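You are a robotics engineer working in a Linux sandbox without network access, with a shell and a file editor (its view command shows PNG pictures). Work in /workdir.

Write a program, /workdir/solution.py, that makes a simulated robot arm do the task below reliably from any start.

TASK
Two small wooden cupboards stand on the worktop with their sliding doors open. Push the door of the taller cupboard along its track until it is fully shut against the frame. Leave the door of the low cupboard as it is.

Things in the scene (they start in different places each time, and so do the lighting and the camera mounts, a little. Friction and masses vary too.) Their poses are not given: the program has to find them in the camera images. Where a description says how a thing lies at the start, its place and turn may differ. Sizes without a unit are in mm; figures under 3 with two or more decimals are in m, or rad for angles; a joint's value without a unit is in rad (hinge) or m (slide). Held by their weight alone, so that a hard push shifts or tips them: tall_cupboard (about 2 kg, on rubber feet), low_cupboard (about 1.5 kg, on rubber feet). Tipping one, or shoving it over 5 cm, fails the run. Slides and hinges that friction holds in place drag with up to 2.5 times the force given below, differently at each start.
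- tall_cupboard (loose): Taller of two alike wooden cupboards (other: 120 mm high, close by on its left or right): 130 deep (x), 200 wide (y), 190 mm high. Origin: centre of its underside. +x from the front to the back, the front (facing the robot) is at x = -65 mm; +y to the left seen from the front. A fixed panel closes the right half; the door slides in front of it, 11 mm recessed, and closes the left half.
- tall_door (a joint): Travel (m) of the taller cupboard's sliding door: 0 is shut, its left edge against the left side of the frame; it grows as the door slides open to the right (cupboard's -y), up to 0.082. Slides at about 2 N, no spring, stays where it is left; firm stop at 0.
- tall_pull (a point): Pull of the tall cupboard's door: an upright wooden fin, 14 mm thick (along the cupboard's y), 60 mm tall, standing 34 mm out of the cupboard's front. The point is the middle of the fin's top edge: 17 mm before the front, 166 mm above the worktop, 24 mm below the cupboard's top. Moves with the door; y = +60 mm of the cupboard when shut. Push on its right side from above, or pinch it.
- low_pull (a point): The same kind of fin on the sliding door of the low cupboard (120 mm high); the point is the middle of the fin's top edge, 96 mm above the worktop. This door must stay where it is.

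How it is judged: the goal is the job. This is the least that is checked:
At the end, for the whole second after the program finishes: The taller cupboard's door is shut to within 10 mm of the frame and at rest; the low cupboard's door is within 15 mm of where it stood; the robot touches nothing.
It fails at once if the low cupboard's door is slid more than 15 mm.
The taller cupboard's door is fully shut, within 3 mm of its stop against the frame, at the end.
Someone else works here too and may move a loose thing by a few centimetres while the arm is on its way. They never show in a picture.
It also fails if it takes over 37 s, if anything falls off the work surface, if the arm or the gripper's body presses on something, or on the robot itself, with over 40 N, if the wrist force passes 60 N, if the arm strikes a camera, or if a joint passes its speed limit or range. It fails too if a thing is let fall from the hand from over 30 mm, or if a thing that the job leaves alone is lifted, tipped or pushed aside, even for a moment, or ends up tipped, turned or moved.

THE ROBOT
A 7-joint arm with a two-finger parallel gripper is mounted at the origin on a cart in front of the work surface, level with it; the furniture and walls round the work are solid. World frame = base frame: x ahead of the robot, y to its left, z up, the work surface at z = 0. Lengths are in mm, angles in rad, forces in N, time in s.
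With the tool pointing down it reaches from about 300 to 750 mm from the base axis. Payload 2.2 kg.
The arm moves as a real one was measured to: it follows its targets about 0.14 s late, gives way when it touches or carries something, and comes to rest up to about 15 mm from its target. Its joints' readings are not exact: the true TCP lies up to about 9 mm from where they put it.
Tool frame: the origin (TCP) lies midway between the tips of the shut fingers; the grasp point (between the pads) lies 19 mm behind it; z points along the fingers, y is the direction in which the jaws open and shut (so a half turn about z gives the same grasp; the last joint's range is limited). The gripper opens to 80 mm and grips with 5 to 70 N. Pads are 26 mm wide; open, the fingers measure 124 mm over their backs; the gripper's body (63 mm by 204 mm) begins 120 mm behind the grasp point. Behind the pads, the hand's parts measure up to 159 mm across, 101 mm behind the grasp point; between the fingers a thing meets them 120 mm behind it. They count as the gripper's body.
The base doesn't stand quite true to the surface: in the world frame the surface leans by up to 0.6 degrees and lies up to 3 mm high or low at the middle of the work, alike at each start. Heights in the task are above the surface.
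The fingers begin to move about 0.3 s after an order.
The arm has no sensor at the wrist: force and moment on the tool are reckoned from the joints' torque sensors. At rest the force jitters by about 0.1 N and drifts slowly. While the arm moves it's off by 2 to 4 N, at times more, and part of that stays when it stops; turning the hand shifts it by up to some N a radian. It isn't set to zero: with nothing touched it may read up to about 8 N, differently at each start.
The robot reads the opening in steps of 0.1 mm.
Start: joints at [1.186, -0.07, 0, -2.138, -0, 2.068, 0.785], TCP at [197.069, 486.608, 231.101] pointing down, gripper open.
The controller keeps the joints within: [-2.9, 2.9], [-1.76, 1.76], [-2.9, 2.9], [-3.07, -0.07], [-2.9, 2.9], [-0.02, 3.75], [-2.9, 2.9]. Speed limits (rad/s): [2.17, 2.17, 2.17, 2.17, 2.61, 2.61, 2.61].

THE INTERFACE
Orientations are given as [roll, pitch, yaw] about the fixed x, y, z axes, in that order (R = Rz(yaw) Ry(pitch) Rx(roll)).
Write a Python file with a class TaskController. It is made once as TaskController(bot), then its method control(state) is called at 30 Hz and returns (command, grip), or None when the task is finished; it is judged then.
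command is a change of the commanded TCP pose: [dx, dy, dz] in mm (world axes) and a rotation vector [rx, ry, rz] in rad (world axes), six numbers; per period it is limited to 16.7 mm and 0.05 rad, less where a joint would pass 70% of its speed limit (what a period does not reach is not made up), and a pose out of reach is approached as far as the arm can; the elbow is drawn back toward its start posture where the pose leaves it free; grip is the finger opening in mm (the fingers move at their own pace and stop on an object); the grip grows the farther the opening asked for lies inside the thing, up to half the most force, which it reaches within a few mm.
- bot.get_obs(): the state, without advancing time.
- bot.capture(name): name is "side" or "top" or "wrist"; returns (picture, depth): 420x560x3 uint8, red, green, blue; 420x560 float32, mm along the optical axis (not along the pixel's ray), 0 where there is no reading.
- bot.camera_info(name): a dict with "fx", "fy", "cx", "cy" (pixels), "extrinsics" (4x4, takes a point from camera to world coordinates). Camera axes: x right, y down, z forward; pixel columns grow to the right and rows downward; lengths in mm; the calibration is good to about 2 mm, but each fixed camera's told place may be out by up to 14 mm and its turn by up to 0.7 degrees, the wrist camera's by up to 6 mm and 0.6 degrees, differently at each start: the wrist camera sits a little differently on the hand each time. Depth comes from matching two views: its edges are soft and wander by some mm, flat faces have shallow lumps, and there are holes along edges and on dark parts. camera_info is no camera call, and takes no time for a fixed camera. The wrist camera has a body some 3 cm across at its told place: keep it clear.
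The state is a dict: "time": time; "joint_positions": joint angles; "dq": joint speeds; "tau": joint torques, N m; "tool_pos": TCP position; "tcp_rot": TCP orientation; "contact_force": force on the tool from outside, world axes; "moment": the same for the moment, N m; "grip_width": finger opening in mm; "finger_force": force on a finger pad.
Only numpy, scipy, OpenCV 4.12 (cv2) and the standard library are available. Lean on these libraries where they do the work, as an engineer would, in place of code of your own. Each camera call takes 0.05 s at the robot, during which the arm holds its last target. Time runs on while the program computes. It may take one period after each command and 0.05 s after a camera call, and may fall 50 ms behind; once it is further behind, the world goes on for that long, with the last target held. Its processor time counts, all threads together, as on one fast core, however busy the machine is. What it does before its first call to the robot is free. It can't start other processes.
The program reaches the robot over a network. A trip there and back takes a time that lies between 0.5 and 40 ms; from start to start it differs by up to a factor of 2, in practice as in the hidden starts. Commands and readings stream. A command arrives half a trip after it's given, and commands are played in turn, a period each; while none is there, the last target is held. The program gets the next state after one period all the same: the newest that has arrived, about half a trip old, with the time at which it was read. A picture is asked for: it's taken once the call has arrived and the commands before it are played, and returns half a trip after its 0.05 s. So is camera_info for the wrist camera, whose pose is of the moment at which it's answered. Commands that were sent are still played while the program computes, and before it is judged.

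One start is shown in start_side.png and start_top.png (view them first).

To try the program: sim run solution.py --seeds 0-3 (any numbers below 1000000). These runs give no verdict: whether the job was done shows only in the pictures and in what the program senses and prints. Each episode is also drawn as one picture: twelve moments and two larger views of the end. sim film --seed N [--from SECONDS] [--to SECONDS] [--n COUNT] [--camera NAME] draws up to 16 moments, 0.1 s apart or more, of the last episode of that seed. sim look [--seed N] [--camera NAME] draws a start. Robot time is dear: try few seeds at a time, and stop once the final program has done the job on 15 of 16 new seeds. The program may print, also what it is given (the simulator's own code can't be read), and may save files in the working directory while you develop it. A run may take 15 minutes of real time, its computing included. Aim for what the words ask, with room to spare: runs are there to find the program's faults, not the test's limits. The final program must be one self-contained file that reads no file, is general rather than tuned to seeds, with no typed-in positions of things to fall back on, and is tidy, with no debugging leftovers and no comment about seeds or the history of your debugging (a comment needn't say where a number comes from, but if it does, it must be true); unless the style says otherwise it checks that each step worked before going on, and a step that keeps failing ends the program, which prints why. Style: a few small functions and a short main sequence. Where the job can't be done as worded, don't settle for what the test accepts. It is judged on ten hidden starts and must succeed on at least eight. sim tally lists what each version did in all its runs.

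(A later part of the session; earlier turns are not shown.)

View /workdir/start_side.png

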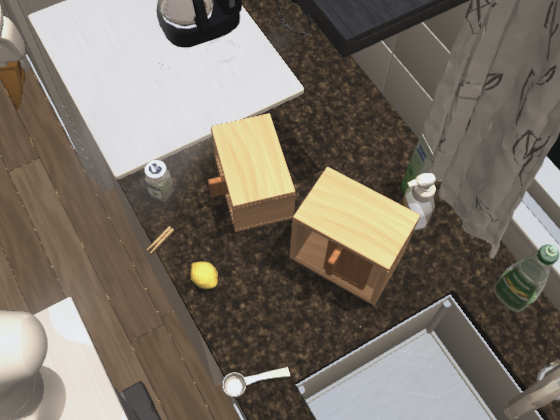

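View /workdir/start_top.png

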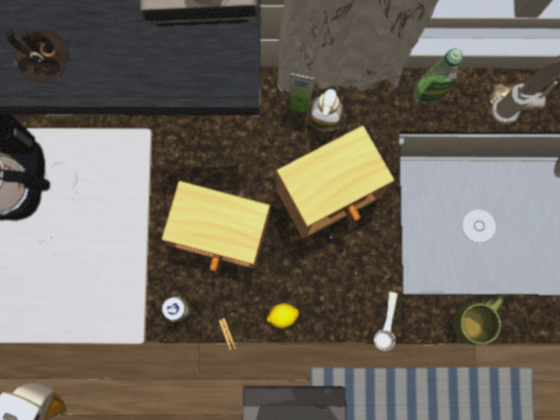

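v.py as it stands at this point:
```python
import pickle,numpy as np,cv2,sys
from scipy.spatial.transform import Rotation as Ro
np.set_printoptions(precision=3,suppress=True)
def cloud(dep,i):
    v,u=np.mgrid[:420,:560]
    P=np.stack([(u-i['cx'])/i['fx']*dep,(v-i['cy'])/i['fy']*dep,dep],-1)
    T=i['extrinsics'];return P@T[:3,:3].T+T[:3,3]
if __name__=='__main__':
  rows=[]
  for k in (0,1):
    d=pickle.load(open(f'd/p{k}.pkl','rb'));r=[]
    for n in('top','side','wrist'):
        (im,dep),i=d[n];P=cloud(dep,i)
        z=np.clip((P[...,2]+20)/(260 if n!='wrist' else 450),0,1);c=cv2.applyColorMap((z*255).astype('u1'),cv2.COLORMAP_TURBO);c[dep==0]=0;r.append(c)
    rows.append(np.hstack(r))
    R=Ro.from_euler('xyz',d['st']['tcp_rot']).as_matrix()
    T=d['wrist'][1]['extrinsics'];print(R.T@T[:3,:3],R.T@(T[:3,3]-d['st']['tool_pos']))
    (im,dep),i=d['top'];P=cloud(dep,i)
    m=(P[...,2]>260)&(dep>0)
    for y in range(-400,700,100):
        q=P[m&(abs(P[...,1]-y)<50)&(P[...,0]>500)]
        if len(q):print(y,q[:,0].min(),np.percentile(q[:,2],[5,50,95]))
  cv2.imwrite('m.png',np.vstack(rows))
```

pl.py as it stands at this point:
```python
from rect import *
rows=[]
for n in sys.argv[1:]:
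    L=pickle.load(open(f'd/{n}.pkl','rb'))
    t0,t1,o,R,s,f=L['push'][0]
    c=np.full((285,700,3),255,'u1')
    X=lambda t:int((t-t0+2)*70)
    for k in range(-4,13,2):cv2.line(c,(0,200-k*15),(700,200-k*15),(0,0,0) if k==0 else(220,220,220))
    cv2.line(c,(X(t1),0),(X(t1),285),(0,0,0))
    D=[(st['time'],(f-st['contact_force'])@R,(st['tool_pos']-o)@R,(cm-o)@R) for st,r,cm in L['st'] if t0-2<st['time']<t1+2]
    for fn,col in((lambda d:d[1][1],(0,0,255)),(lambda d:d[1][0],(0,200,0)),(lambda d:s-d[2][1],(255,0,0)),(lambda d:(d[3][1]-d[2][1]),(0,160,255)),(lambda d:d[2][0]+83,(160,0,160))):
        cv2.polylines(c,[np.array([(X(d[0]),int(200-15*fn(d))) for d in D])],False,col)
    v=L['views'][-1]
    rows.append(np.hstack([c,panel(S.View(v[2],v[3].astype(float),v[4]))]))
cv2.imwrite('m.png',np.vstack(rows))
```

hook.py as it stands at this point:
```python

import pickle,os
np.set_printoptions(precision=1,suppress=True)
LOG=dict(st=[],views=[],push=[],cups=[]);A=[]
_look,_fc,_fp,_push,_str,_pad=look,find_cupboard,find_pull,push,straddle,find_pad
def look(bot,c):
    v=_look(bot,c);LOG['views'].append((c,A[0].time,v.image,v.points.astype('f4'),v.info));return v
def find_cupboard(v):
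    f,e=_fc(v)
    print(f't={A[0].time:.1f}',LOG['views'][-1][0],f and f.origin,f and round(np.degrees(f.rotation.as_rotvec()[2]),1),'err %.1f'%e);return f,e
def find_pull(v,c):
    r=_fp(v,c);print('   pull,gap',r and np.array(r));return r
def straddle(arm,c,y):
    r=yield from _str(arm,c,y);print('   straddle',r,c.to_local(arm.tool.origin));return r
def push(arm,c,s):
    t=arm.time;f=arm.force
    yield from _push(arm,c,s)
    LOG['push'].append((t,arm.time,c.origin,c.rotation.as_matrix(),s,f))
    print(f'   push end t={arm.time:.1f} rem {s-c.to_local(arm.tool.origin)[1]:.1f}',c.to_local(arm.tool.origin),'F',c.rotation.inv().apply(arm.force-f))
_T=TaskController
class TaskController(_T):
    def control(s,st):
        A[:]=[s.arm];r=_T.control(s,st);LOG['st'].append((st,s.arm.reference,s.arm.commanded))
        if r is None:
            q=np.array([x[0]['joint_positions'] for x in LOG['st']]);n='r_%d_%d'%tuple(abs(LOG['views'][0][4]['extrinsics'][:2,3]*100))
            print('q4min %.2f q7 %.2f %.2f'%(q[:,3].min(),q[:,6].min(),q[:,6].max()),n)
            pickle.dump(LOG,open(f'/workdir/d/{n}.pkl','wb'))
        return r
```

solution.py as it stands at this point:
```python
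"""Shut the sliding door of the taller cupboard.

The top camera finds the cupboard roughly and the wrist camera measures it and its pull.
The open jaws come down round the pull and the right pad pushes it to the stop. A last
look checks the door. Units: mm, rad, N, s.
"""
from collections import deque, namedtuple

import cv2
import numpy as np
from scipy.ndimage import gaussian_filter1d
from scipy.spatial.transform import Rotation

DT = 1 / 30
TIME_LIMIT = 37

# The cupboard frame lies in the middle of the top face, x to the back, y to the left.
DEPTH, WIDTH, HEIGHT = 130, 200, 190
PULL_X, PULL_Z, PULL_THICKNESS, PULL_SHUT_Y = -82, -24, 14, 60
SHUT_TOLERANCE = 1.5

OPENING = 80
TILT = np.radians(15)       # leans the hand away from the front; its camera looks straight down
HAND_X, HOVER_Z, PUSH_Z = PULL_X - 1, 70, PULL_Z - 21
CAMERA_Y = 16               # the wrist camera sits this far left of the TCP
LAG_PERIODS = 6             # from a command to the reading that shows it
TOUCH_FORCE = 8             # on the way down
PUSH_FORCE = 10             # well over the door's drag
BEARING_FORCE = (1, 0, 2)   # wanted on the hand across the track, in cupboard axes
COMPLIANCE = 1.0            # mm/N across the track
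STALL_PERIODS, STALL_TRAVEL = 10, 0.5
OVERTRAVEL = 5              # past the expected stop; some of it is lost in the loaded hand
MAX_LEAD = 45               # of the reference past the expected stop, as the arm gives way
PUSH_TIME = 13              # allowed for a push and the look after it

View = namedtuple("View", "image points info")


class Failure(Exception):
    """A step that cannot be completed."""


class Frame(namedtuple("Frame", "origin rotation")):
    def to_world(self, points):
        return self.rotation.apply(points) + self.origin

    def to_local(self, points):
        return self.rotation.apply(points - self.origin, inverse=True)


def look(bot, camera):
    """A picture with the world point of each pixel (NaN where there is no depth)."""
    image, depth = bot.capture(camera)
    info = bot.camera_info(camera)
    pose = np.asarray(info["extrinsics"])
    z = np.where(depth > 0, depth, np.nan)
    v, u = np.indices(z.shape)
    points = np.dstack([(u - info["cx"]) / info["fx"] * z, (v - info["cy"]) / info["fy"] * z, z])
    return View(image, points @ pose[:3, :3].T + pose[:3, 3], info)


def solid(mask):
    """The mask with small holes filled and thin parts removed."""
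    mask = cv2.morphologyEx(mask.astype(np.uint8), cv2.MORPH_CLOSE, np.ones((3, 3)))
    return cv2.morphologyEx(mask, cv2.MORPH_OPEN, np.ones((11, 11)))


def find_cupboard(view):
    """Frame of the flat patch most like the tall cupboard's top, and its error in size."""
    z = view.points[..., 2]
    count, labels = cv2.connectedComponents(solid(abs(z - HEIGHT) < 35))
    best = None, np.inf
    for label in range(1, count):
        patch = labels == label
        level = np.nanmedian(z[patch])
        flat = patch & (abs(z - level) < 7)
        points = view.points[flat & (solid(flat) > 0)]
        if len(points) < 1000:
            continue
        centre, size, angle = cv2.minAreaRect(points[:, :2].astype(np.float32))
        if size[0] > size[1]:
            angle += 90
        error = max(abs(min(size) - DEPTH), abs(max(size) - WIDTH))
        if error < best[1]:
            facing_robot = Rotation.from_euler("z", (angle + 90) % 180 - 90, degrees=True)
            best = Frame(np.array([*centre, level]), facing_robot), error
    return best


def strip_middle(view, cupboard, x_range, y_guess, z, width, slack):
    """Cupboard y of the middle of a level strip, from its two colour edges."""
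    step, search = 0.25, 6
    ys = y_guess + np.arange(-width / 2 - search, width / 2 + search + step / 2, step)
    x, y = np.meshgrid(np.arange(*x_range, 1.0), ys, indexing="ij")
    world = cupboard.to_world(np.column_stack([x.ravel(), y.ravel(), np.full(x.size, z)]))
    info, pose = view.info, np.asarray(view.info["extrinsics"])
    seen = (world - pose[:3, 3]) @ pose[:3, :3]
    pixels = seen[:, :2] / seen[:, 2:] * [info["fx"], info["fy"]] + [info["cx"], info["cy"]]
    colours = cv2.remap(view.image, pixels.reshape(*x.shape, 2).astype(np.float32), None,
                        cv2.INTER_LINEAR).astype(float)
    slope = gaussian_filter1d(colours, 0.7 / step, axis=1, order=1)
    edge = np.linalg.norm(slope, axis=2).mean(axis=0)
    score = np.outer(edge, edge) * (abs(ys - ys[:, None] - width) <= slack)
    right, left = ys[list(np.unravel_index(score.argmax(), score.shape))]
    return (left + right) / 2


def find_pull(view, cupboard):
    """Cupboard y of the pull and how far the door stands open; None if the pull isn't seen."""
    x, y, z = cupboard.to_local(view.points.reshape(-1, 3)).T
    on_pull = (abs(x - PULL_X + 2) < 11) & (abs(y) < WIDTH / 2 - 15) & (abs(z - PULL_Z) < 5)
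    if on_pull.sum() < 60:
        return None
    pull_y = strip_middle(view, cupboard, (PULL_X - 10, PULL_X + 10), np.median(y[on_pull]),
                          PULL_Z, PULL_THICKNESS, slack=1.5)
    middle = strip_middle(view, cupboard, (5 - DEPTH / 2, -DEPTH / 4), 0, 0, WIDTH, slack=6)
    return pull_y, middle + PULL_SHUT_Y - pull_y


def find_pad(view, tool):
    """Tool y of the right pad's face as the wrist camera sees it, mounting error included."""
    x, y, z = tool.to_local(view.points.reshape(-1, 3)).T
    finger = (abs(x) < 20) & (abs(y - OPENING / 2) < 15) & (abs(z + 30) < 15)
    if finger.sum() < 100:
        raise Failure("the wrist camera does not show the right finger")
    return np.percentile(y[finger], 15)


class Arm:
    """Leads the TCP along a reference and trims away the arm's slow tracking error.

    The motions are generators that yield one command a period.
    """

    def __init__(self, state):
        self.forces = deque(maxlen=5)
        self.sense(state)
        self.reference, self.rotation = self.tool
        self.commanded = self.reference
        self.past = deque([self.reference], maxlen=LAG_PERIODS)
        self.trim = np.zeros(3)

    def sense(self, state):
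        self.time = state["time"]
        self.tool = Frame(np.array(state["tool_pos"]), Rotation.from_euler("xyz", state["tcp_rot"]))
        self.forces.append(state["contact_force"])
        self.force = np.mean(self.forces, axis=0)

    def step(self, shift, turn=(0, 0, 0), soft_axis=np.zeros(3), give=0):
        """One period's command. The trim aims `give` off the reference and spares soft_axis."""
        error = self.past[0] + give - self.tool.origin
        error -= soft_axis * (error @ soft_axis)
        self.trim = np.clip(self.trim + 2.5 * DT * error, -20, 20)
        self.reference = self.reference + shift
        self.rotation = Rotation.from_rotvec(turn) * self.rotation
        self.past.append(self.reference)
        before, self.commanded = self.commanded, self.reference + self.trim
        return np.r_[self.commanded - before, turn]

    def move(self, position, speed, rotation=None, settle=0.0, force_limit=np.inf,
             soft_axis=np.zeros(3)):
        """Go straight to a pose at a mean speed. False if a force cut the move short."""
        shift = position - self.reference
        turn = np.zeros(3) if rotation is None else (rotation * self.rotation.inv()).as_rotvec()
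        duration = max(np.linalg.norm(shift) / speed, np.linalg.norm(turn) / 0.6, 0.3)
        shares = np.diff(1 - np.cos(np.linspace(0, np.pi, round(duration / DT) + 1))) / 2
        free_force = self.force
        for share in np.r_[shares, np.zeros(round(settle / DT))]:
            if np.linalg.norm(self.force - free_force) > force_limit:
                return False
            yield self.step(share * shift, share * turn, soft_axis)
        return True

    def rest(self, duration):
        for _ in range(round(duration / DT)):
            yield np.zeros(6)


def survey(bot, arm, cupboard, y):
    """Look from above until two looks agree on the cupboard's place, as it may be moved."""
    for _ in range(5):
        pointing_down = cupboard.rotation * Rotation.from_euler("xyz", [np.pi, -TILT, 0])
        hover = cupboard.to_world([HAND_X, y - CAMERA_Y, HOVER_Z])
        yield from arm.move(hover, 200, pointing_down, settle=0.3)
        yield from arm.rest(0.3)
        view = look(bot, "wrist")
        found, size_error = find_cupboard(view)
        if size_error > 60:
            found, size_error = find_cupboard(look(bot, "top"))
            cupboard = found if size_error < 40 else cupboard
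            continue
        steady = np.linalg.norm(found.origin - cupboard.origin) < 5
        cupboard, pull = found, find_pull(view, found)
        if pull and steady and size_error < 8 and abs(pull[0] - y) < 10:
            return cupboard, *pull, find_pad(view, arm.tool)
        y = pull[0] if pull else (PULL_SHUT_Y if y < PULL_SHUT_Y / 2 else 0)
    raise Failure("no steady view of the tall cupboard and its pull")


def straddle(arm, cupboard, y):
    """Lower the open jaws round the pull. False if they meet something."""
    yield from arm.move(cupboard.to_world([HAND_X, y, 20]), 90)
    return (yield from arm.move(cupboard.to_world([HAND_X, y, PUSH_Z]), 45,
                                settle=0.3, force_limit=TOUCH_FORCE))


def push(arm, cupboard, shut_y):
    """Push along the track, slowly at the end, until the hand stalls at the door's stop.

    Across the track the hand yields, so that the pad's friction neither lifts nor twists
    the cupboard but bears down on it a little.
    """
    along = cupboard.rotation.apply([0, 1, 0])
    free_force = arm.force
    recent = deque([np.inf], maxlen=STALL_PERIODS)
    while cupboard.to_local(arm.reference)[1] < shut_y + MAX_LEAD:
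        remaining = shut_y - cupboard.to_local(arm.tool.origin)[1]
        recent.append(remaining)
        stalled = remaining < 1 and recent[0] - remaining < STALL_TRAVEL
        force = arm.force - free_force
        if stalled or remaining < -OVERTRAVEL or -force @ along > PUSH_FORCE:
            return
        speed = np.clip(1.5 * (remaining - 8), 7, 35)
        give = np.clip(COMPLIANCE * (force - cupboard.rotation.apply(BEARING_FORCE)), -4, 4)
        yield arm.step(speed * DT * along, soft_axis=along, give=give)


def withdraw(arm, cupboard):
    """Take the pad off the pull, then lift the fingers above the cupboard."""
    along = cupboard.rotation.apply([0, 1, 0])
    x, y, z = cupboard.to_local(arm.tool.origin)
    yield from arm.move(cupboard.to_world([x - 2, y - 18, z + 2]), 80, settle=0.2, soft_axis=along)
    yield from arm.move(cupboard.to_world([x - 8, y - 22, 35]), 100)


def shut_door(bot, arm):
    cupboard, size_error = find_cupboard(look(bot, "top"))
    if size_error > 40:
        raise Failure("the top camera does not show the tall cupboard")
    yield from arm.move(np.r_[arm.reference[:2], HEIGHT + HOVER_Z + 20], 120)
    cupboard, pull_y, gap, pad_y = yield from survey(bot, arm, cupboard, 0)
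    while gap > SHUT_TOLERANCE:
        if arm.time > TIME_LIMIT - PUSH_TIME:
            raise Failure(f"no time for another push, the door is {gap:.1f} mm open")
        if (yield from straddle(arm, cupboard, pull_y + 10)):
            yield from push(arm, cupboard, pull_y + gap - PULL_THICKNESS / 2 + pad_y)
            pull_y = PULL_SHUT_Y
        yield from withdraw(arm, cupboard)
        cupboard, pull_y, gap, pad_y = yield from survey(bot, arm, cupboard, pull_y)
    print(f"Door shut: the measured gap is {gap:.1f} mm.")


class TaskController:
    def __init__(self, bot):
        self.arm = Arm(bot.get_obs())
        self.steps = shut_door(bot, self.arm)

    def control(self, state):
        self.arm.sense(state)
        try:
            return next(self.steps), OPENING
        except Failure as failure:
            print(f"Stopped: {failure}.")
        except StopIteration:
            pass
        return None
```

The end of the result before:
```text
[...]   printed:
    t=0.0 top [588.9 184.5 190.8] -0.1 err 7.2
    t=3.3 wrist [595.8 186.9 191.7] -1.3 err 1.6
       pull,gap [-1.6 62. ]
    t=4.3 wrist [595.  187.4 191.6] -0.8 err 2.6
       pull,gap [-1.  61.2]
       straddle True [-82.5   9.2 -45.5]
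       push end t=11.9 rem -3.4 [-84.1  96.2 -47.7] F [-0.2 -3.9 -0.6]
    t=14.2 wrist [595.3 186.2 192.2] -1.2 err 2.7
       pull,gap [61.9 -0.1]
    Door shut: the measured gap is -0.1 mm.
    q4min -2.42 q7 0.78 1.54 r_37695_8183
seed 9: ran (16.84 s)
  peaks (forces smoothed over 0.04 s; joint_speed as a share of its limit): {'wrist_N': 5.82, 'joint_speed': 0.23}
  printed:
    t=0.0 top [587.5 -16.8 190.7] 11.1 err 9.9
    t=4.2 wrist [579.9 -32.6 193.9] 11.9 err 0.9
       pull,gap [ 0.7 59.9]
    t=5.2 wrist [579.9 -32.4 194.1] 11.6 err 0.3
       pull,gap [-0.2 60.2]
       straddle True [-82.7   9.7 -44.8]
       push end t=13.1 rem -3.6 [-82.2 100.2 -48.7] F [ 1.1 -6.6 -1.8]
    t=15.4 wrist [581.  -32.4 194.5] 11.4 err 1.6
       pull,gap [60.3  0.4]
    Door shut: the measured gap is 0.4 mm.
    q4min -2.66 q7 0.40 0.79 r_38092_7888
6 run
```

```bash
cd /workdir; sed -i 's/(lambda d:d\[2\]\[0\]+83,(160,0,160))/(lambda d:d[2][0]+83,(160,0,160)),(lambda d:d[1][2],(0,0,0)),(lambda d:d[2][2]+45,(200,200,0))/' pl.py; python3 pl.py r_40763_9101 r_40509_7217 r_38249_6250 r_39684_8797 r_38092_7888
python3 - <<'E'
from v import *
L=pickle.load(open('d/r_40763_9101.pkl','rb'))
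t0,t1,o,R,s,f=L['push'][0]
for st,r,c in L['st'][::5]:
    if t0-1<st['time']<t1+1.5: print('%.2f'%st['time'],((st['tool_pos']-o)@R).round(1),((c-st['tool_pos'])@R).round(1),((st['contact_force']-f)@R).round(1),st['moment'].round(2),st['grip_width'],round(st['finger_force'],1),st['tcp_rot'])
E
```

View /workdir/m.png

```text
5.77 [-81.7  -7.1 -10.6] [  0.5   0.5 -16.4] [-0.9  0.9 -0.4] [-0.52 -0.56 -0.52] 79.992 0.0 [ 3.132 -0.258  0.109]
5.93 [-82.5  -6.6 -23.4] [  0.9  -0.4 -13.4] [ 0.2 -0.9 -1.3] [-0.85 -0.73 -0.66] 79.992 0.0 [ 3.134 -0.256  0.107]
6.10 [-83.1  -6.7 -34.1] [ 1.4 -0.8 -9.4] [-0.1  1.5 -2.3] [-0.51 -0.61 -0.53] 79.992 0.0 [ 3.136 -0.254  0.106]
6.27 [-83.2  -7.1 -41.4] [ 1.6 -0.8 -4.7] [ 0.1 -0.5 -2.3] [-0.81 -0.67 -0.64] 79.992 0.0 [ 3.137 -0.253  0.105]
6.43 [-83.   -7.4 -44.9] [ 1.5 -0.7 -1.1] [ 0.4 -0.1 -0.3] [-0.66 -0.82 -0.63] 79.992 0.0 [ 3.137 -0.252  0.104]
6.60 [-82.8  -7.7 -45.3] [ 1.3 -0.5 -0.7] [ 0.  -0.   0.1] [-0.64 -0.76 -0.61] 79.992 0.0 [ 3.137 -0.252  0.104]
6.77 [-82.8  -7.5 -45.2] [ 0.8  5.1 -1.5] [-0.6  0.  -0.6] [-0.67 -0.63 -0.57] 79.992 0.0 [ 3.136 -0.253  0.104]
6.93 [-83.9  -3.5 -45.2] [ 1.3  7.  -2.5] [ 0.   0.2 -0.3] [-0.63 -0.74 -0.59] 79.992 0.0 [ 3.137 -0.253  0.103]
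7.10 [-85.5   2.5 -45.9] [ 3.   6.8 -2.8] [-0.9  0.5 -0.6] [-0.62 -0.57 -0.53] 79.992 0.0 [ 3.139 -0.254  0.102]
7.27 [-86.9   8.  -47.5] [ 5.4  7.1 -1.6] [ 1.2  0.4 -1.1] [-0.61 -0.91 -0.66] 79.992 0.0 [ 3.141 -0.253  0.101]
7.43 [-88.1  12.9 -49.2] [8.5 8.1 0.1] [ 0.8 -2.4 -1.8] [-1.11 -0.82 -0.78] 79.992 0.0 [-3.141 -0.253  0.1  ]
7.60 [-87.8  17.8 -49.6] [10.4  9.   1. ] [ 1.7 -0.1 -1.7] [-0.73 -0.96 -0.72] 79.992 0.0 [-3.139 -0.253  0.098]
7.77 [-86.7  19.9 -49.6] [10.7 12.7  1.7] [-1.3 -3.1  0.1] [-1.85 -0.33 -1.06] 79.992 1.8 [-3.139 -0.252  0.093]
7.93 [-86.6  20.5 -49.6] [11.1 18.   2.9] [-0.9 -4.7 -0.7] [-2.2  -0.39 -1.13] 80.093 2.3 [ 3.142 -0.25   0.089]
8.10 [-86.4  23.9 -49.6] [11.4 20.4  4. ] [-1.5 -4.3 -0.2] [-2.09 -0.31 -1.1 ] 80.093 2.3 [ 3.14  -0.247  0.087]
8.27 [-86.3  28.7 -49.7] [11.3 21.5  5.1] [-4.  -5.7 -0.2] [-2.29  0.08 -1.06] 80.093 2.3 [ 3.138 -0.245  0.086]
8.43 [-86.2  33.2 -49.7] [10.7 22.8  6.3] [-3.5 -6.  -0.6] [-2.29  0.02 -1.08] 80.093 2.3 [ 3.136 -0.244  0.085]
8.60 [-86.2  38.2 -49.7] [10.7 23.7  6.9] [-1.9 -6.4 -2.9] [-2.39 -0.18 -1.14] 80.093 2.3 [ 3.136 -0.243  0.085]
8.77 [-86.1  43.8 -49.7] [10.6 23.9  7.2] [-1.5 -5.7 -3. ] [-2.27 -0.23 -1.11] 80.093 2.3 [ 3.135 -0.242  0.085]
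8.93 [-86.1  49.6 -49.7] [10.7 23.9  7.5] [-2.8 -5.8 -2.4] [-2.23 -0.09 -1.04] 80.093 2.3 [ 3.135 -0.242  0.086]
9.10 [-86.   55.3 -49.8] [10.3 24.   7.9] [-3.  -6.1 -3.5] [-2.35 -0.01 -1.05] 80.093 2.3 [ 3.135 -0.241  0.086]
9.27 [-86.   61.  -49.8] [10.1 24.1  8.2] [-2.3 -5.  -0.7] [-1.99 -0.22 -0.99] 80.093 2.3 [ 3.134 -0.241  0.086]
9.43 [-86.   66.7 -49.8] [10.3 24.1  8.6] [-3.3 -5.7 -3.8] [-2.22  0.04 -0.97] 80.093 2.3 [ 3.134 -0.241  0.086]
9.60 [-85.9  72.3 -49.8] [10.4 22.9  8.9] [-2.6 -6.4 -2.9] [-2.29 -0.1  -1.05] 80.093 2.3 [ 3.134 -0.24   0.086]
9.77 [-85.8  77.1 -49.8] [10.3 21.3  9.3] [-2.8 -6.7 -3. ] [-2.34 -0.07 -1.08] 80.093 2.3 [ 3.134 -0.239  0.086]
9.93 [-85.8  80.7 -49.8] [10.4 19.9  9.6] [-2.4 -6.6 -1.2] [-2.23 -0.24 -1.07] 80.093 2.3 [ 3.134 -0.238  0.086]
10.10 [-85.8  83.2 -49.8] [10.2 18.8 10. ] [-1.8 -4.9 -1.9] [-1.95 -0.28 -1.  ] 80.093 2.3 [ 3.133 -0.238  0.087]
10.27 [-85.8  85.  -49.8] [10.4 18.2 10.3] [-1.  -6.5 -3.8] [-2.26 -0.35 -1.1 ] 80.093 2.3 [ 3.133 -0.238  0.087]
10.43 [-85.8  86.4 -49.8] [10.8 17.9 10.6] [-1.1 -5.7 -3.9] [-2.1  -0.32 -1.05] 80.093 2.3 [ 3.133 -0.237  0.087]
10.60 [-85.8  87.8 -49.8] [11.1 17.7 11. ] [-1.4 -5.1 -3.7] [-2.01 -0.26 -1.01] 80.093 2.3 [ 3.133 -0.237  0.087]
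10.77 [-85.8  89.2 -49.8] [11.4 17.4 11.3] [-1.8 -5.1 -3.3] [-1.98 -0.22 -1.  ] 80.093 2.3 [ 3.133 -0.236  0.088]
10.93 [-85.8  90.5 -49.8] [11.5 17.3 11.6] [-2.1 -4.7 -4.2] [-1.96 -0.11 -0.96] 80.093 2.3 [ 3.133 -0.235  0.088]
11.10 [-85.8  91.6 -49.8] [11.6 17.3 11.9] [-2.1 -5.6 -5.3] [-2.14 -0.08 -1.  ] 80.093 2.3 [ 3.133 -0.235  0.087]
11.27 [-85.6  92.8 -49.7] [11.3 17.3 12.2] [-3.  -5.3 -5.9] [-2.09  0.07 -0.91] 80.093 2.2 [ 3.133 -0.235  0.088]
11.43 [-85.   94.5 -49.5] [10.2 16.8 12.2] [-1.7 -4.8 -6.4] [-2.   -0.13 -0.92] 80.093 2.2 [ 3.134 -0.235  0.088]
11.60 [-84.7  95.7 -49.5] [ 9.5 16.8 12.4] [-1.1 -4.5 -5.8] [-1.88 -0.31 -0.9 ] 80.093 2.2 [ 3.134 -0.236  0.088]
11.77 [-84.5  96.6 -49.5] [ 9.1 17.  12.6] [-0.2 -5.2 -6. ] [-1.95 -0.48 -0.95] 80.093 2.2 [ 3.134 -0.236  0.089]
11.93 [-84.2  97.5 -49.3] [ 9.2 17.3 12.5] [ 1.6 -5.  -6.1] [-1.93 -0.75 -1.03] 80.093 2.2 [ 3.134 -0.237  0.089]
12.10 [-84.   98.6 -49. ] [ 9.5 17.4 12.3] [ 0.6 -5.7 -6.3] [-2.05 -0.61 -1.01] 80.093 2.2 [ 3.134 -0.237  0.089]
12.27 [-83.7  99.7 -49. ] [ 9.4 17.4 12.2] [-0.8 -4.6 -6.3] [-1.93 -0.33 -0.92] 80.093 2.3 [ 3.134 -0.237  0.088]
12.43 [-83.4 100.8 -48.9] [ 8.7 17.5 12.2] [-0.6 -4.5 -5.7] [-1.9  -0.41 -0.93] 80.093 2.3 [ 3.134 -0.237  0.088]
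12.60 [-83.3 101.7 -48.9] [ 7.9  5.1 13.2] [ 0.6 -4.  -5.4] [-1.75 -0.62 -0.94] 80.093 2.2 [ 3.134 -0.237  0.088]
12.77 [-81.2 100.5 -47.8] [  4.2 -13.4  12.4] [ 1.1  2.1 -1.4] [-0.36 -0.87 -0.54] 79.992 0.0 [ 3.136 -0.24   0.084]
12.93 [-75.1  92.4 -44.5] [-4.9 -9.7  8.7] [ 0.  -1.  -0.6] [-0.81 -0.75 -0.64] 79.992 0.0 [ 3.138 -0.247  0.076]
13.10 [-73.2  85.4 -42.5] [-11.8  -3.    5.5] [ 1.2  0.3 -0.8] [-0.6  -0.91 -0.62] 79.992 0.0 [ 3.137 -0.249  0.073]
13.27 [-77.1  83.6 -43.4] [-12.8  -2.3  15.5] [-0.6 -1.8 -2.4] [-1.03 -0.59 -0.67] 79.992 0.0 [ 3.137 -0.248  0.074]
13.43 [-79.7  82.6 -38.6] [-14.7  -2.3  32. ] [-1.3  0.6 -2.4] [-0.62 -0.45 -0.52] 79.992 0.0 [ 3.138 -0.253  0.074]
13.60 [-83.   80.1 -21.6] [-15.4  -0.7  40.9] [ 0.9 -1.  -1.2] [-0.81 -0.86 -0.69] 79.992 0.0 [ 3.133 -0.258  0.077]
13.77 [-89.5  77.1   4.1] [-11.    2.5  35. ] [ 0.2 -0.4 -2.8] [-0.82 -0.65 -0.64] 79.992 0.0 [ 3.13  -0.262  0.077]
13.93 [-93.8  76.   29. ] [-5.9  3.8 16.2] [-1.8 -1.7 -1.4] [-1.04 -0.39 -0.64] 79.992 0.0 [ 3.132 -0.268  0.077]
```

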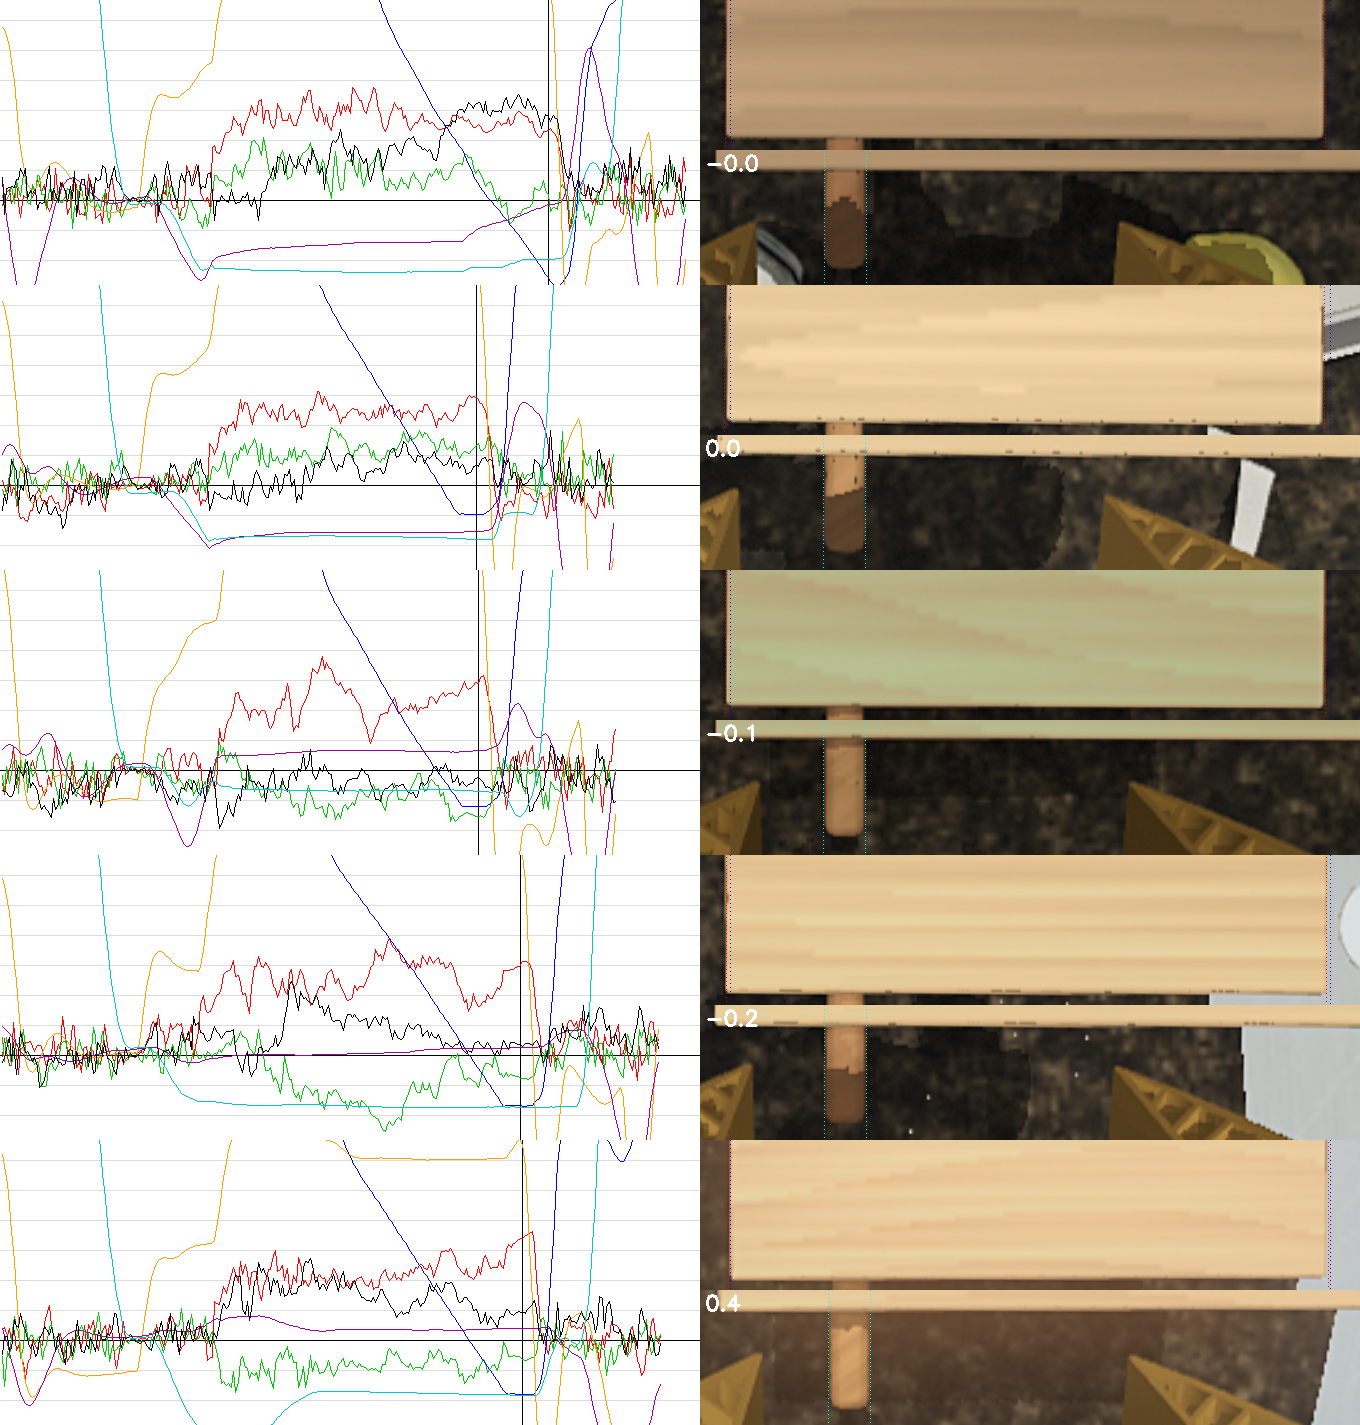

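```bash
cd /workdir; python3 - <<'E'
s=open('solution.py').read()
def rep(a,b):
    global s
    assert s.count(a)==1,a
    s=s.replace(a,b)
rep('''soft_axis=np.zeros(3), give=0):
        """One period's command. The trim aims `give` off the reference and spares soft_axis."""
        error = self.past[0] + give - self.tool.origin
''','''soft_axis=np.zeros(3), force_error=None):
        """The command for one period. Nothing is trimmed along soft_axis.

        Given a force error, the trim cancels that instead, within MAX_GIVE of the reference.
        """
        error = self.past[0] - self.tool.origin
''')
rep('''        self.trim = np.clip(''','''        if force_error is not None:
            error = np.clip(COMPLIANCE * force_error, error - MAX_GIVE, error + MAX_GIVE)
            error -= soft_axis * (error @ soft_axis)
        self.trim = np.clip(''')
rep('''        give = np.clip(COMPLIANCE * (force - cupboard.rotation.apply(BEARING_FORCE)), -4, 4)
        yield arm.step(speed * DT * along, soft_axis=along, give=give)
''','''        across = force - along * (force @ along) - cupboard.rotation.apply(BEARING_FORCE)
        yield arm.step(speed * DT * along, soft_axis=along,
                       force_error=across if arm.pad_touches else None)
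''')
rep('''        self.forces.append(''','''        self.pad_touches = state["finger_force"] > 0.4
        self.forces.append(''')
rep("COMPLIANCE = 1.0            # mm/N across the track\n","COMPLIANCE = 1.0            # mm/N\nMAX_GIVE = 4\n")
open('solution.py','w').write(s)
h=open('hook.py').read()
h=h.replace("        if r is None:\n","        if r is None:\n            v=_look(s.bot,'top');LOG['end']=(v.image,v.points.astype('f4'));f,e=_fc(v);print('end top',f and f.origin,'%.1f'%e)\n").replace("    def control","    def __init__(s,bot): s.bot=bot;_T.__init__(s,bot)\n    def control")
open('hook.py','w').write(h)
E
cat solution.py hook.py > dev.py; sim run dev.py --seeds 0,3,10,11,12,13 | grep -v drawn | tee out.txt;  python3 pl.py $(grep -o 'r_[0-9]*_[0-9]*' out.txt)
```

View /workdir/m.png

```text
seed 0: ran (15.98 s)
  peaks (forces smoothed over 0.04 s; joint_speed as a share of its limit): {'wrist_N': 6.83, 'joint_speed': 0.21}
  printed:
    t=0.0 top [563.3 198.4 193.1] 3.9 err 15.4
    t=3.2 wrist [558.5 191.4 191.3] 5.0 err 1.7
       pull,gap [-18.   77.9]
    t=4.2 wrist [557.9 192.1 191.4] 5.3 err 1.2
       pull,gap [-17.8  77.6]
       straddle True [-82.8  -7.7 -45.2]
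       push end t=12.2 rem -2.1 [-83.6  97.9 -46.2] F [ 2.3 -6.4  1.7]
    t=14.5 wrist [558.8 190.8 191.1] 5.4 err 1.6
       pull,gap [62.  0.]
    Door shut: the measured gap is 0.0 mm.
    end top [565.3 197.2 193. ] 11.5
    q4min -2.57 q7 0.78 1.48 r_40763_9101
seed 3: ran (16.45 s)
  peaks (forces smoothed over 0.04 s; joint_speed as a share of its limit): {'wrist_N': 7.01, 'joint_speed': 0.28}
  printed:
    t=0.0 top [549.5 -94.2 192.1] -14.4 err 10.3
    t=4.2 wrist [550.9 -89.2 195.2] -15.8 err 1.1
       pull,gap [10.7 49.1]
    t=5.2 wrist [551.4 -89.2 195.1] -15.9 err 0.1
       pull,gap [10.5 49.5]
       straddle True [-82.5  20.3 -45.6]
       push end t=12.6 rem -2.1 [-86.2  96.3 -45.8] F [ 0.7 -5.8  2.6]
    t=14.9 wrist [551.4 -89.3 195.2] -15.5 err 0.6
       pull,gap [60.5  0.2]
    Door shut: the measured gap is 0.2 mm.
    end top [550.1 -95.5 192.4] 10.5
    q4min -2.66 q7 0.78 1.29 r_40509_7217
seed 10: ran (15.88 s)
  peaks (forces smoothed over 0.04 s; joint_speed as a share of its limit): {'wrist_N': 4.3, 'joint_speed': 0.22}
  printed:
    t=0.0 top [583.3 148.5 188.8] 3.2 err 12.1
    t=3.4 wrist [588.8 139.6 187.1] 1.8 err 2.1
       pull,gap [-16.1  76.6]
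    t=4.4 wrist [588.7 140.6 186.9] 1.9 err 1.9
       pull,gap [-18.6  78.1]
       straddle True [-82.5  -8.5 -45.4]
       push end t=12.1 rem -2.5 [-86.   92.6 -47.8] F [ 0.8 -2.6  2.1]
    t=14.4 wrist [589.7 138.6 187.1] 2.0 err 2.9
       pull,gap [62.8 -0.1]
    Door shut: the measured gap is -0.1 mm.
    end top [585.2 146.1 188.8] 12.2
    q4min -2.53 q7 0.78 1.39 r_39147_7074
seed 11: ran (16.84 s)
  peaks (forces smoothed over 0.04 s; joint_speed as a share of its limit): {'wrist_N': 6.92, 'joint_speed': 0.26}
  printed:
    t=0.0 top [514.5 171.7 182.5] -32.9 err 10.5
    t=4.0 wrist [532.6 167.8 188.6] -31.3 err 0.8
       pull,gap [-6.3 66.8]
    t=5.0 wrist [532.  167.8 188.4] -31.2 err 1.0
       pull,gap [-6.  66.4]
       straddle True [-82.8   4.2 -44.7]
       push end t=13.0 rem -2.9 [-80.2  99.3 -47.1] F [-0.2 -5.3  0.9]
    t=15.4 wrist [531.8 166.3 188.7] -31.4 err 2.6
       pull,gap [61.9  0.1]
    Door shut: the measured gap is 0.1 mm.
    end top [516.1 170.1 183. ] 9.3
    q4min -2.43 q7 0.78 2.17 r_37484_7743
seed 12: ran (16.99 s)
  peaks (forces smoothed over 0.04 s; joint_speed as a share of its limit): {'wrist_N': 6.46, 'joint_speed': 0.23}
  printed:
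    t=0.0 top [632.3 -25.4 187.9] -1.5 err 9.9
    t=4.2 wrist [634.9 -39.3 194.4] -0.5 err 3.2
       pull,gap [-15.1  73.5]
    t=5.2 wrist [634.8 -38.9 193.9] -0.4 err 3.0
       pull,gap [-15.4  74.9]
       straddle True [-82.5  -5.5 -44.8]
       push end t=13.2 rem -1.9 [-81.8  95.6 -46.8] F [ 0.8 -1.9  1.9]
    t=15.5 wrist [634.8 -40.7 194.4] -0.0 err 4.0
       pull,gap [62.5 -0.8]
    Door shut: the measured gap is -0.8 mm.
    end top [633.7 -21.8 187.8] 12.0
    q4min -2.49 q7 0.70 0.96 r_37863_7247
seed 13: ran (17.62 s)
  peaks (forces smoothed over 0.04 s; joint_speed as a share of its limit): {'wrist_N': 6.4, 'joint_speed': 0.21}
  printed:
    t=0.0 top [641.8 -19.6 191.1] 14.8 err 8.0
    t=4.3 wrist [635.6 -39.6 195.3] 15.9 err 1.8
       pull,gap [-18.8  79.2]
    t=5.3 wrist [635.6 -39.  194.5] 16.3 err 0.8
       pull,gap [-19.1  78.8]
       straddle True [-82.6  -9.4 -44.8]
       push end t=13.8 rem -4.7 [-79.2 101.5 -47.9] F [ 1.7 -5.8  2. ]
    t=16.2 wrist [636.6 -40.4 195.8] 16.3 err 1.8
       pull,gap [62. -0.]
    Door shut: the measured gap is -0.0 mm.
    end top [640.4 -20.1 191.4] 6.5
    q4min -2.53 q7 0.21 0.79 r_40192_6791
6 run
```

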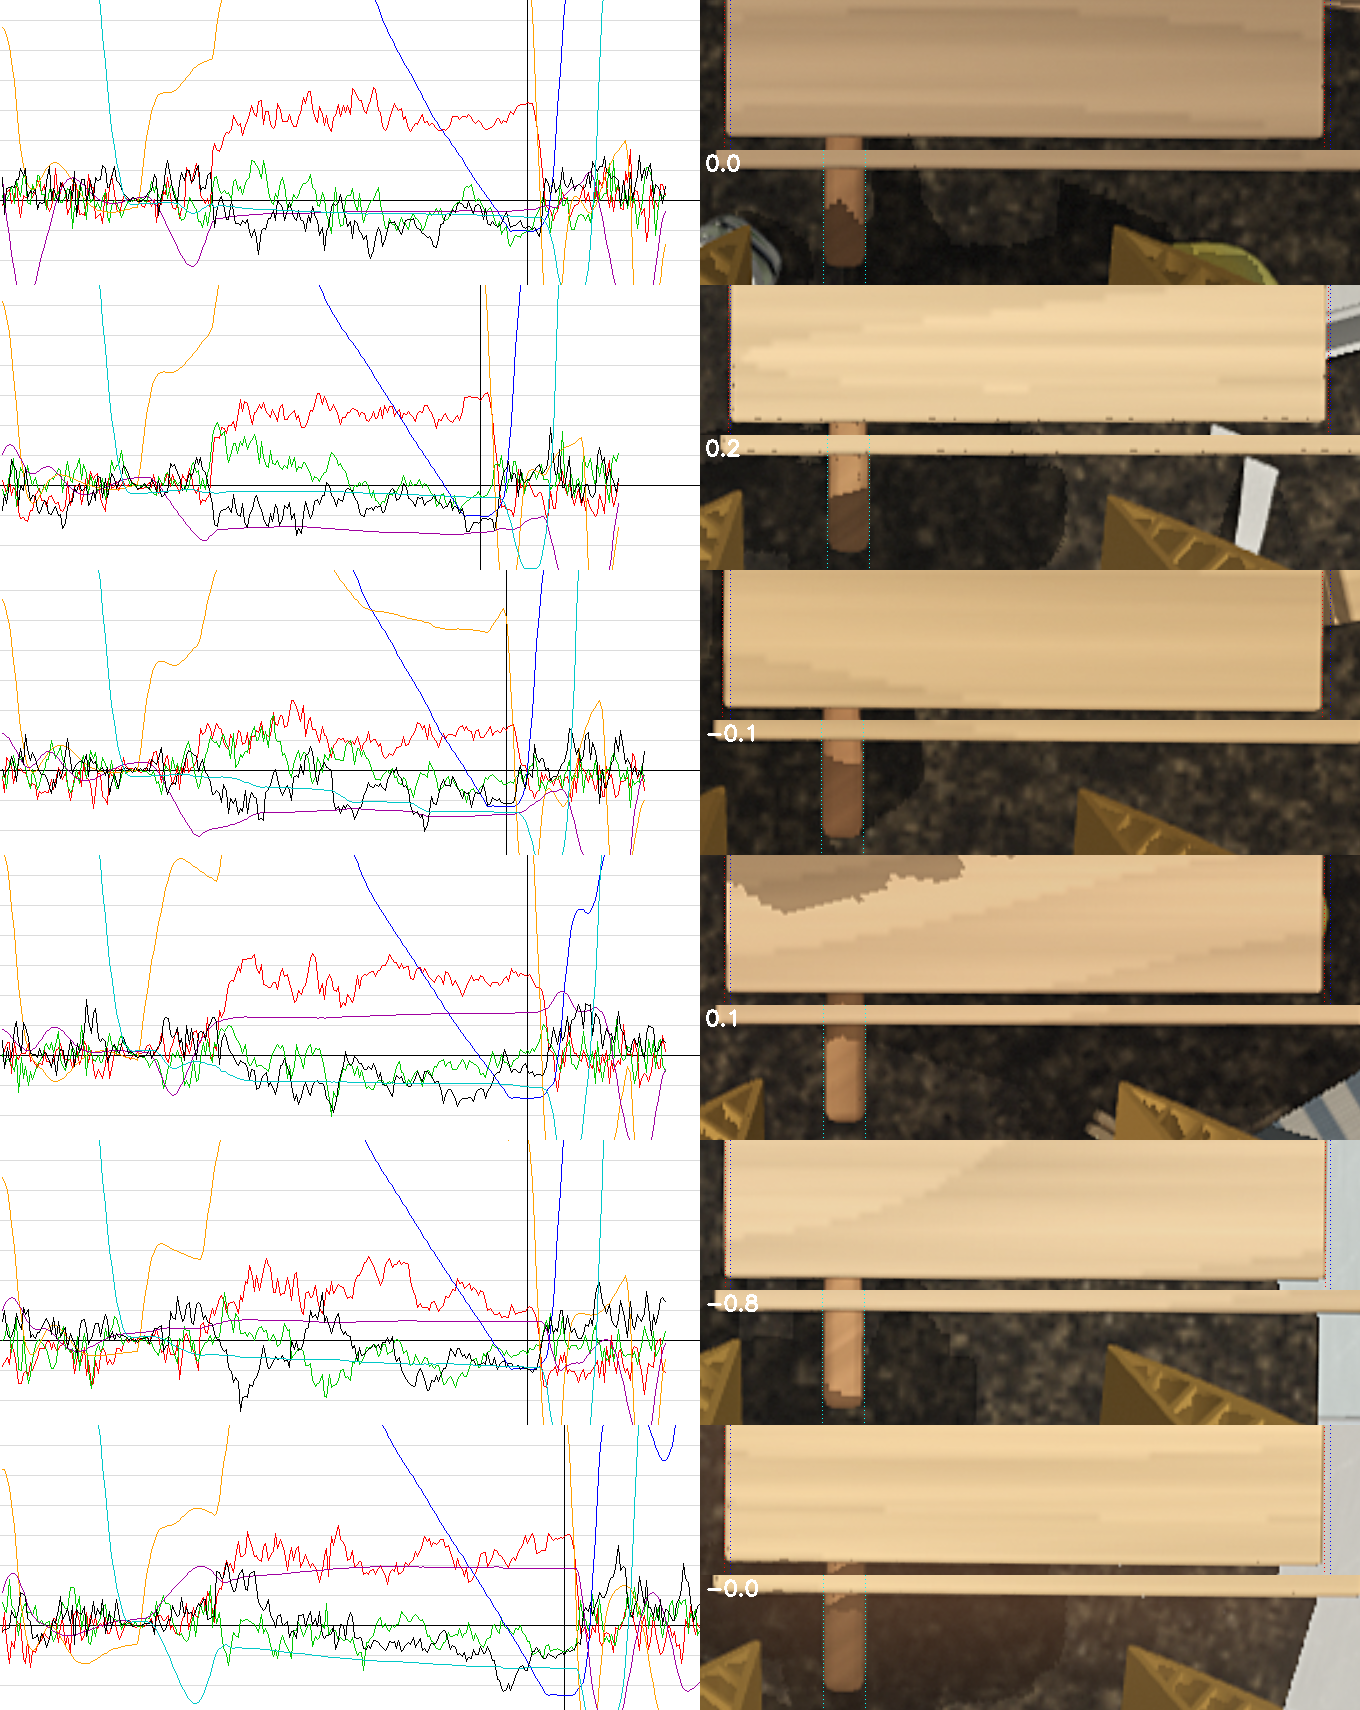

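```bash
cd /workdir; cat > cl.py <<'E'
from v import *
for n in sys.argv[1:]:
    L=pickle.load(open(f'd/{n}.pkl','rb'))
    t0,t1,o,R,s,f=L['push'][-1]
    P=np.array([(st['tool_pos']-o)@R for st,r,c in L['st']]);T=np.array([st['time'] for st,r,c in L['st']])
    w=P[(T>t1)&(P[:,2]<5)];d=P[(T<t0)&(T>t0-3)&(P[:,2]<5)]
    print(n,'withdraw minz %.1f maxx %.1f miny %.1f'%(w[:,2].min(),w[:,0].max(),w[:,1].min()-s),'descent maxx %.1f'%d[:,0].max(), 'flight minz %.0f'%P[(T>1.5)&(T<t0-2.6),2].min())
E
python3 cl.py $(grep -o 'r_[0-9]*_[0-9]*' out.txt)
```

```text
r_40763_9101 withdraw minz -53.0 maxx -81.1 miny -21.0 descent maxx -81.5 flight minz 67
r_40509_7217 withdraw minz -50.6 maxx -85.1 miny -20.0 descent maxx -82.5 flight minz 65
r_39147_7074 withdraw minz -52.8 maxx -84.3 miny -21.6 descent maxx -82.5 flight minz 69
r_37484_7743 withdraw minz -54.8 maxx -78.7 miny -20.3 descent maxx -81.8 flight minz 61
r_37863_7247 withdraw minz -53.0 maxx -81.7 miny -20.4 descent maxx -82.5 flight minz 62
r_40192_6791 withdraw minz -53.1 maxx -79.2 miny -16.5 descent maxx -82.6 flight minz 65
```

```bash
cd /workdir; python3 - <<'E'
s=open('solution.py').read()
def rep(a,b):
    global s
    assert s.count(a)==1,a
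    s=s.replace(a,b)
rep("[x - 2, y - 18, z + 2]), 80, settle=0.2, soft_axis=along)","[x - 2, y - 18, z + 12]), 80, settle=0.2, soft_axis=along)")
rep("OVERTRAVEL = 5   ","OVERTRAVEL = 6.5 ")
a=s.index('def straddle(');b=s.index('def push(')
s=s[:a]+'''def straddle(bot, arm, cupboard, pull_y):
    """Lower the open jaws round the pull. False if they meet something or it has moved."""
    yield from arm.move(cupboard.to_world([HAND_X, pull_y + 10, 20]), 90)
    arrived = yield from arm.move(cupboard.to_world([HAND_X, pull_y + 10, PUSH_Z]), 45,
                                  settle=0.3, force_limit=TOUCH_FORCE)
    pull = find_pull(look(bot, "wrist"), cupboard) if arrived else None
    return pull is not None and abs(pull[0] - pull_y) < 8


'''+s[b:]
rep('''        if (yield from straddle(arm, cupboard, pull_y + 10)):
''','''        if (yield from straddle(bot, arm, cupboard, pull_y)):
''')
rep('''            pull_y = PULL_SHUT_Y
        yield from withdraw(arm, cupboard)
''','''            yield from release(arm, cupboard)
            pull_y = PULL_SHUT_Y
        yield from lift(arm, cupboard)
''')
rep('''def withdraw(arm, cupboard):
    """Take the pad off the pull, then lift the fingers above the cupboard."""
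''','''def release(arm, cupboard):
    """Take the pad off the pull."""
''')
rep('''    yield from arm.move(cupboard.to_world([x - 8, y - 22, 35]), 100)
''','''

def lift(arm, cupboard):
    """Raise the fingers clear of the cupboard's top."""
    x, y, _ = cupboard.to_local(arm.reference)
    yield from arm.move(cupboard.to_world([x - 6, y, 35]), 100)
''')
open('solution.py','w').write(s)
h=open('hook.py').read()
h=h.replace("def straddle(arm,c,y):","def straddle(bot,arm,c,y):").replace("_str(arm,c,y)","_str(bot,arm,c,y)")
open('hook.py','w').write(h)
E
cat > fake.py <<'E'

# fault injection: wrong top estimate, and a first survey that is out of date
_sv=survey;N=[0]
def survey(bot,arm,c,y):
    N[0]+=1
    k=int(abs(LOG['views'][0][4]['extrinsics'][0,3]*100))
    off={40763:[25,0,0],40509:[-30,0,0],39147:[0,-32,0],37484:[0,25,0]}[k]
    if N[0]==1: c=Frame(c.to_world(-1.8*np.array(off)),c.rotation)
    c,a,b,p=yield from _sv(bot,arm,c,y)
    if N[0]==1: print('FAKE',off);c=Frame(c.to_world(off),c.rotation)
    return c,a,b,p
E
cat solution.py hook.py fake.py > dev.py; sim run dev.py --seeds 0,3,10,11 | grep -v drawn | tee out.txt; python3 cl.py $(grep -o 'r_[0-9]*_[0-9]*' out.txt)
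```

```text
seed 0: ran (20.08 s)
  peaks (forces smoothed over 0.04 s; joint_speed as a share of its limit): {'wrist_N': 19.78, 'joint_speed': 0.25}
  printed:
    t=0.0 top [563.3 198.4 193.1] 3.9 err 15.4
    t=3.0 wrist [557.  191.3 191.4] 5.4 err 1.5
       pull,gap [-16.8  77.4]
    t=4.0 wrist [557.6 191.7 191.3] 5.6 err 1.6
       pull,gap [-17.1  77.5]
    FAKE [25, 0, 0]
       straddle False [-76.9  -5.9  -1.8]
    t=7.2 wrist [557.3 191.8 191.1] 5.3 err 1.3
       pull,gap [-17.7  77.7]
    t=8.2 wrist [558.  191.8 191.1] 5.1 err 1.4
       pull,gap [-17.8  77.7]
       pull,gap [-17.1  77.6]
       straddle True [-82.9  -7.7 -45.2]
       push end t=16.3 rem -1.8 [-81.8  97.9 -46.1] F [ 0.8 -5.6  2.4]
    t=18.6 wrist [559.4 190.8 191.1] 5.0 err 2.0
       pull,gap [61.6  0.1]
    Door shut: the measured gap is 0.1 mm.
    end top [562.8 197.2 192.9] 14.8
    q4min -2.57 q7 0.78 1.46 r_40763_9101
seed 3: ran (22.02 s, 0.05 s of it while the program computed)
  peaks (forces smoothed over 0.04 s; joint_speed as a share of its limit): {'wrist_N': 6.07, 'joint_speed': 0.26}
  printed:
    t=0.0 top [549.5 -94.2 192.1] -14.4 err 10.3
    t=4.4 wrist [550.8 -89.3 195.1] -15.7 err 1.1
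       pull,gap [10.2 48.2]
    t=5.4 wrist [550.4 -89.7 194.6] -15.4 err 0.2
       pull,gap [11.5 48.8]
    FAKE [-30, 0, 0]
       pull,gap [-22.4 -23.6]
       straddle False [-82.2  21.3 -46.2]
    t=9.8 wrist [551.3 -88.9 195.1] -15.6 err 1.1
       pull,gap [10.9 48.8]
    t=10.8 wrist [551.2 -89.4 195.4] -15.7 err 1.0
       pull,gap [11.  49.1]
       pull,gap [ 12.4 -58.4]
       straddle True [-82.6  21.4 -45.6]
       push end t=18.2 rem -2.6 [-85.1  96.9 -45.8] F [ 1.6 -5.7  2.5]
    t=20.5 wrist [551.5 -89.8 195.2] -15.3 err 1.7
       pull,gap [61.2  0.3]
    Door shut: the measured gap is 0.3 mm.
    end top [550.1 -95.8 192.2] 8.9
    q4min -2.75 q7 0.78 1.27 r_40509_7217
seed 10: ran (21.2 s, 0.05 s of it while the program computed)
  peaks (forces smoothed over 0.04 s; joint_speed as a share of its limit): {'wrist_N': 3.83, 'joint_speed': 0.21}
  printed:
    t=0.0 top [583.3 148.5 188.8] 3.2 err 12.1
    t=3.2 wrist [589.8 138.6 187.3] 1.3 err 2.4
       pull,gap [-16.9  78.3]
    t=4.3 wrist [588.4 140.4 186.9] 2.1 err 1.6
       pull,gap [-18.3  78. ]
    FAKE [0, -32, 0]
       pull,gap [14.6 51.1]
       straddle False [-82.7  -8.3 -45.2]
    t=8.5 wrist [588.1 140.9 186.8] 1.7 err 1.1
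       pull,gap [-22.6  81.7]
    t=9.5 wrist [588.6 140.7 186.9] 1.8 err 1.6
       pull,gap [-19.   78.3]
       pull,gap [-17.9  78.2]
       straddle True [-82.4  -9.  -45.6]
       push end t=17.4 rem -2.3 [-85.4  92.3 -47. ] F [ 0.3 -4.5  1.9]
    t=19.7 wrist [589.3 139.3 187.1] 1.4 err 2.7
       pull,gap [61.   0.1]
    Door shut: the measured gap is 0.1 mm.
    end top [584.2 146.7 189. ] 14.3
    q4min -2.56 q7 0.78 1.39 r_39147_7074
seed 11: ran (22.32 s, 0.06 s of it while the program computed)
  peaks (forces smoothed over 0.04 s; joint_speed as a share of its limit): {'wrist_N': 6.02, 'joint_speed': 0.25}
  printed:
    t=0.0 top [514.5 171.7 182.5] -32.9 err 10.5
    t=4.0 wrist [533.2 168.5 188.2] -31.5 err 1.2
       pull,gap [-8.4 67. ]
    t=5.0 wrist [532.  167.8 188.6] -31.0 err 1.2
       pull,gap [-5.7 66.4]
    FAKE [0, 25, 0]
       pull,gap [-29.7  86.8]
       straddle False [-82.4   4.  -44.2]
    t=9.4 wrist [532.5 167.1 188.5] -31.2 err 0.6
       pull,gap [-4.1 65.2]
    t=10.4 wrist [531.7 167.7 188.3] -31.4 err 1.1
       pull,gap [-6.1 66.5]
       pull,gap [-4.3 66.1]
       straddle True [-83.1   4.3 -44.5]
       push end t=18.5 rem -3.0 [-81.3  99.2 -47. ] F [ 0.8 -6.   2.2]
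    t=20.8 wrist [531.9 166.5 188.8] -31.1 err 1.4
       pull,gap [62.3 -0.1]
    Door shut: the measured gap is -0.1 mm.
    end top [517.7 169.1 181.8] 8.9
    q4min -2.50 q7 0.78 2.17 r_37484_7743
4 run
r_40763_9101 withdraw minz -46.2 maxx -75.6 miny -19.7 descent maxx -80.8 flight minz -2
r_40509_7217 withdraw minz -45.9 maxx -80.1 miny -19.4 descent maxx -82.6 flight minz -47
r_39147_7074 withdraw minz -47.3 maxx -79.0 miny -20.6 descent maxx -82.4 flight minz -45
r_37484_7743 withdraw minz -47.1 maxx -79.6 miny -17.4 descent maxx -80.6 flight minz -44
```

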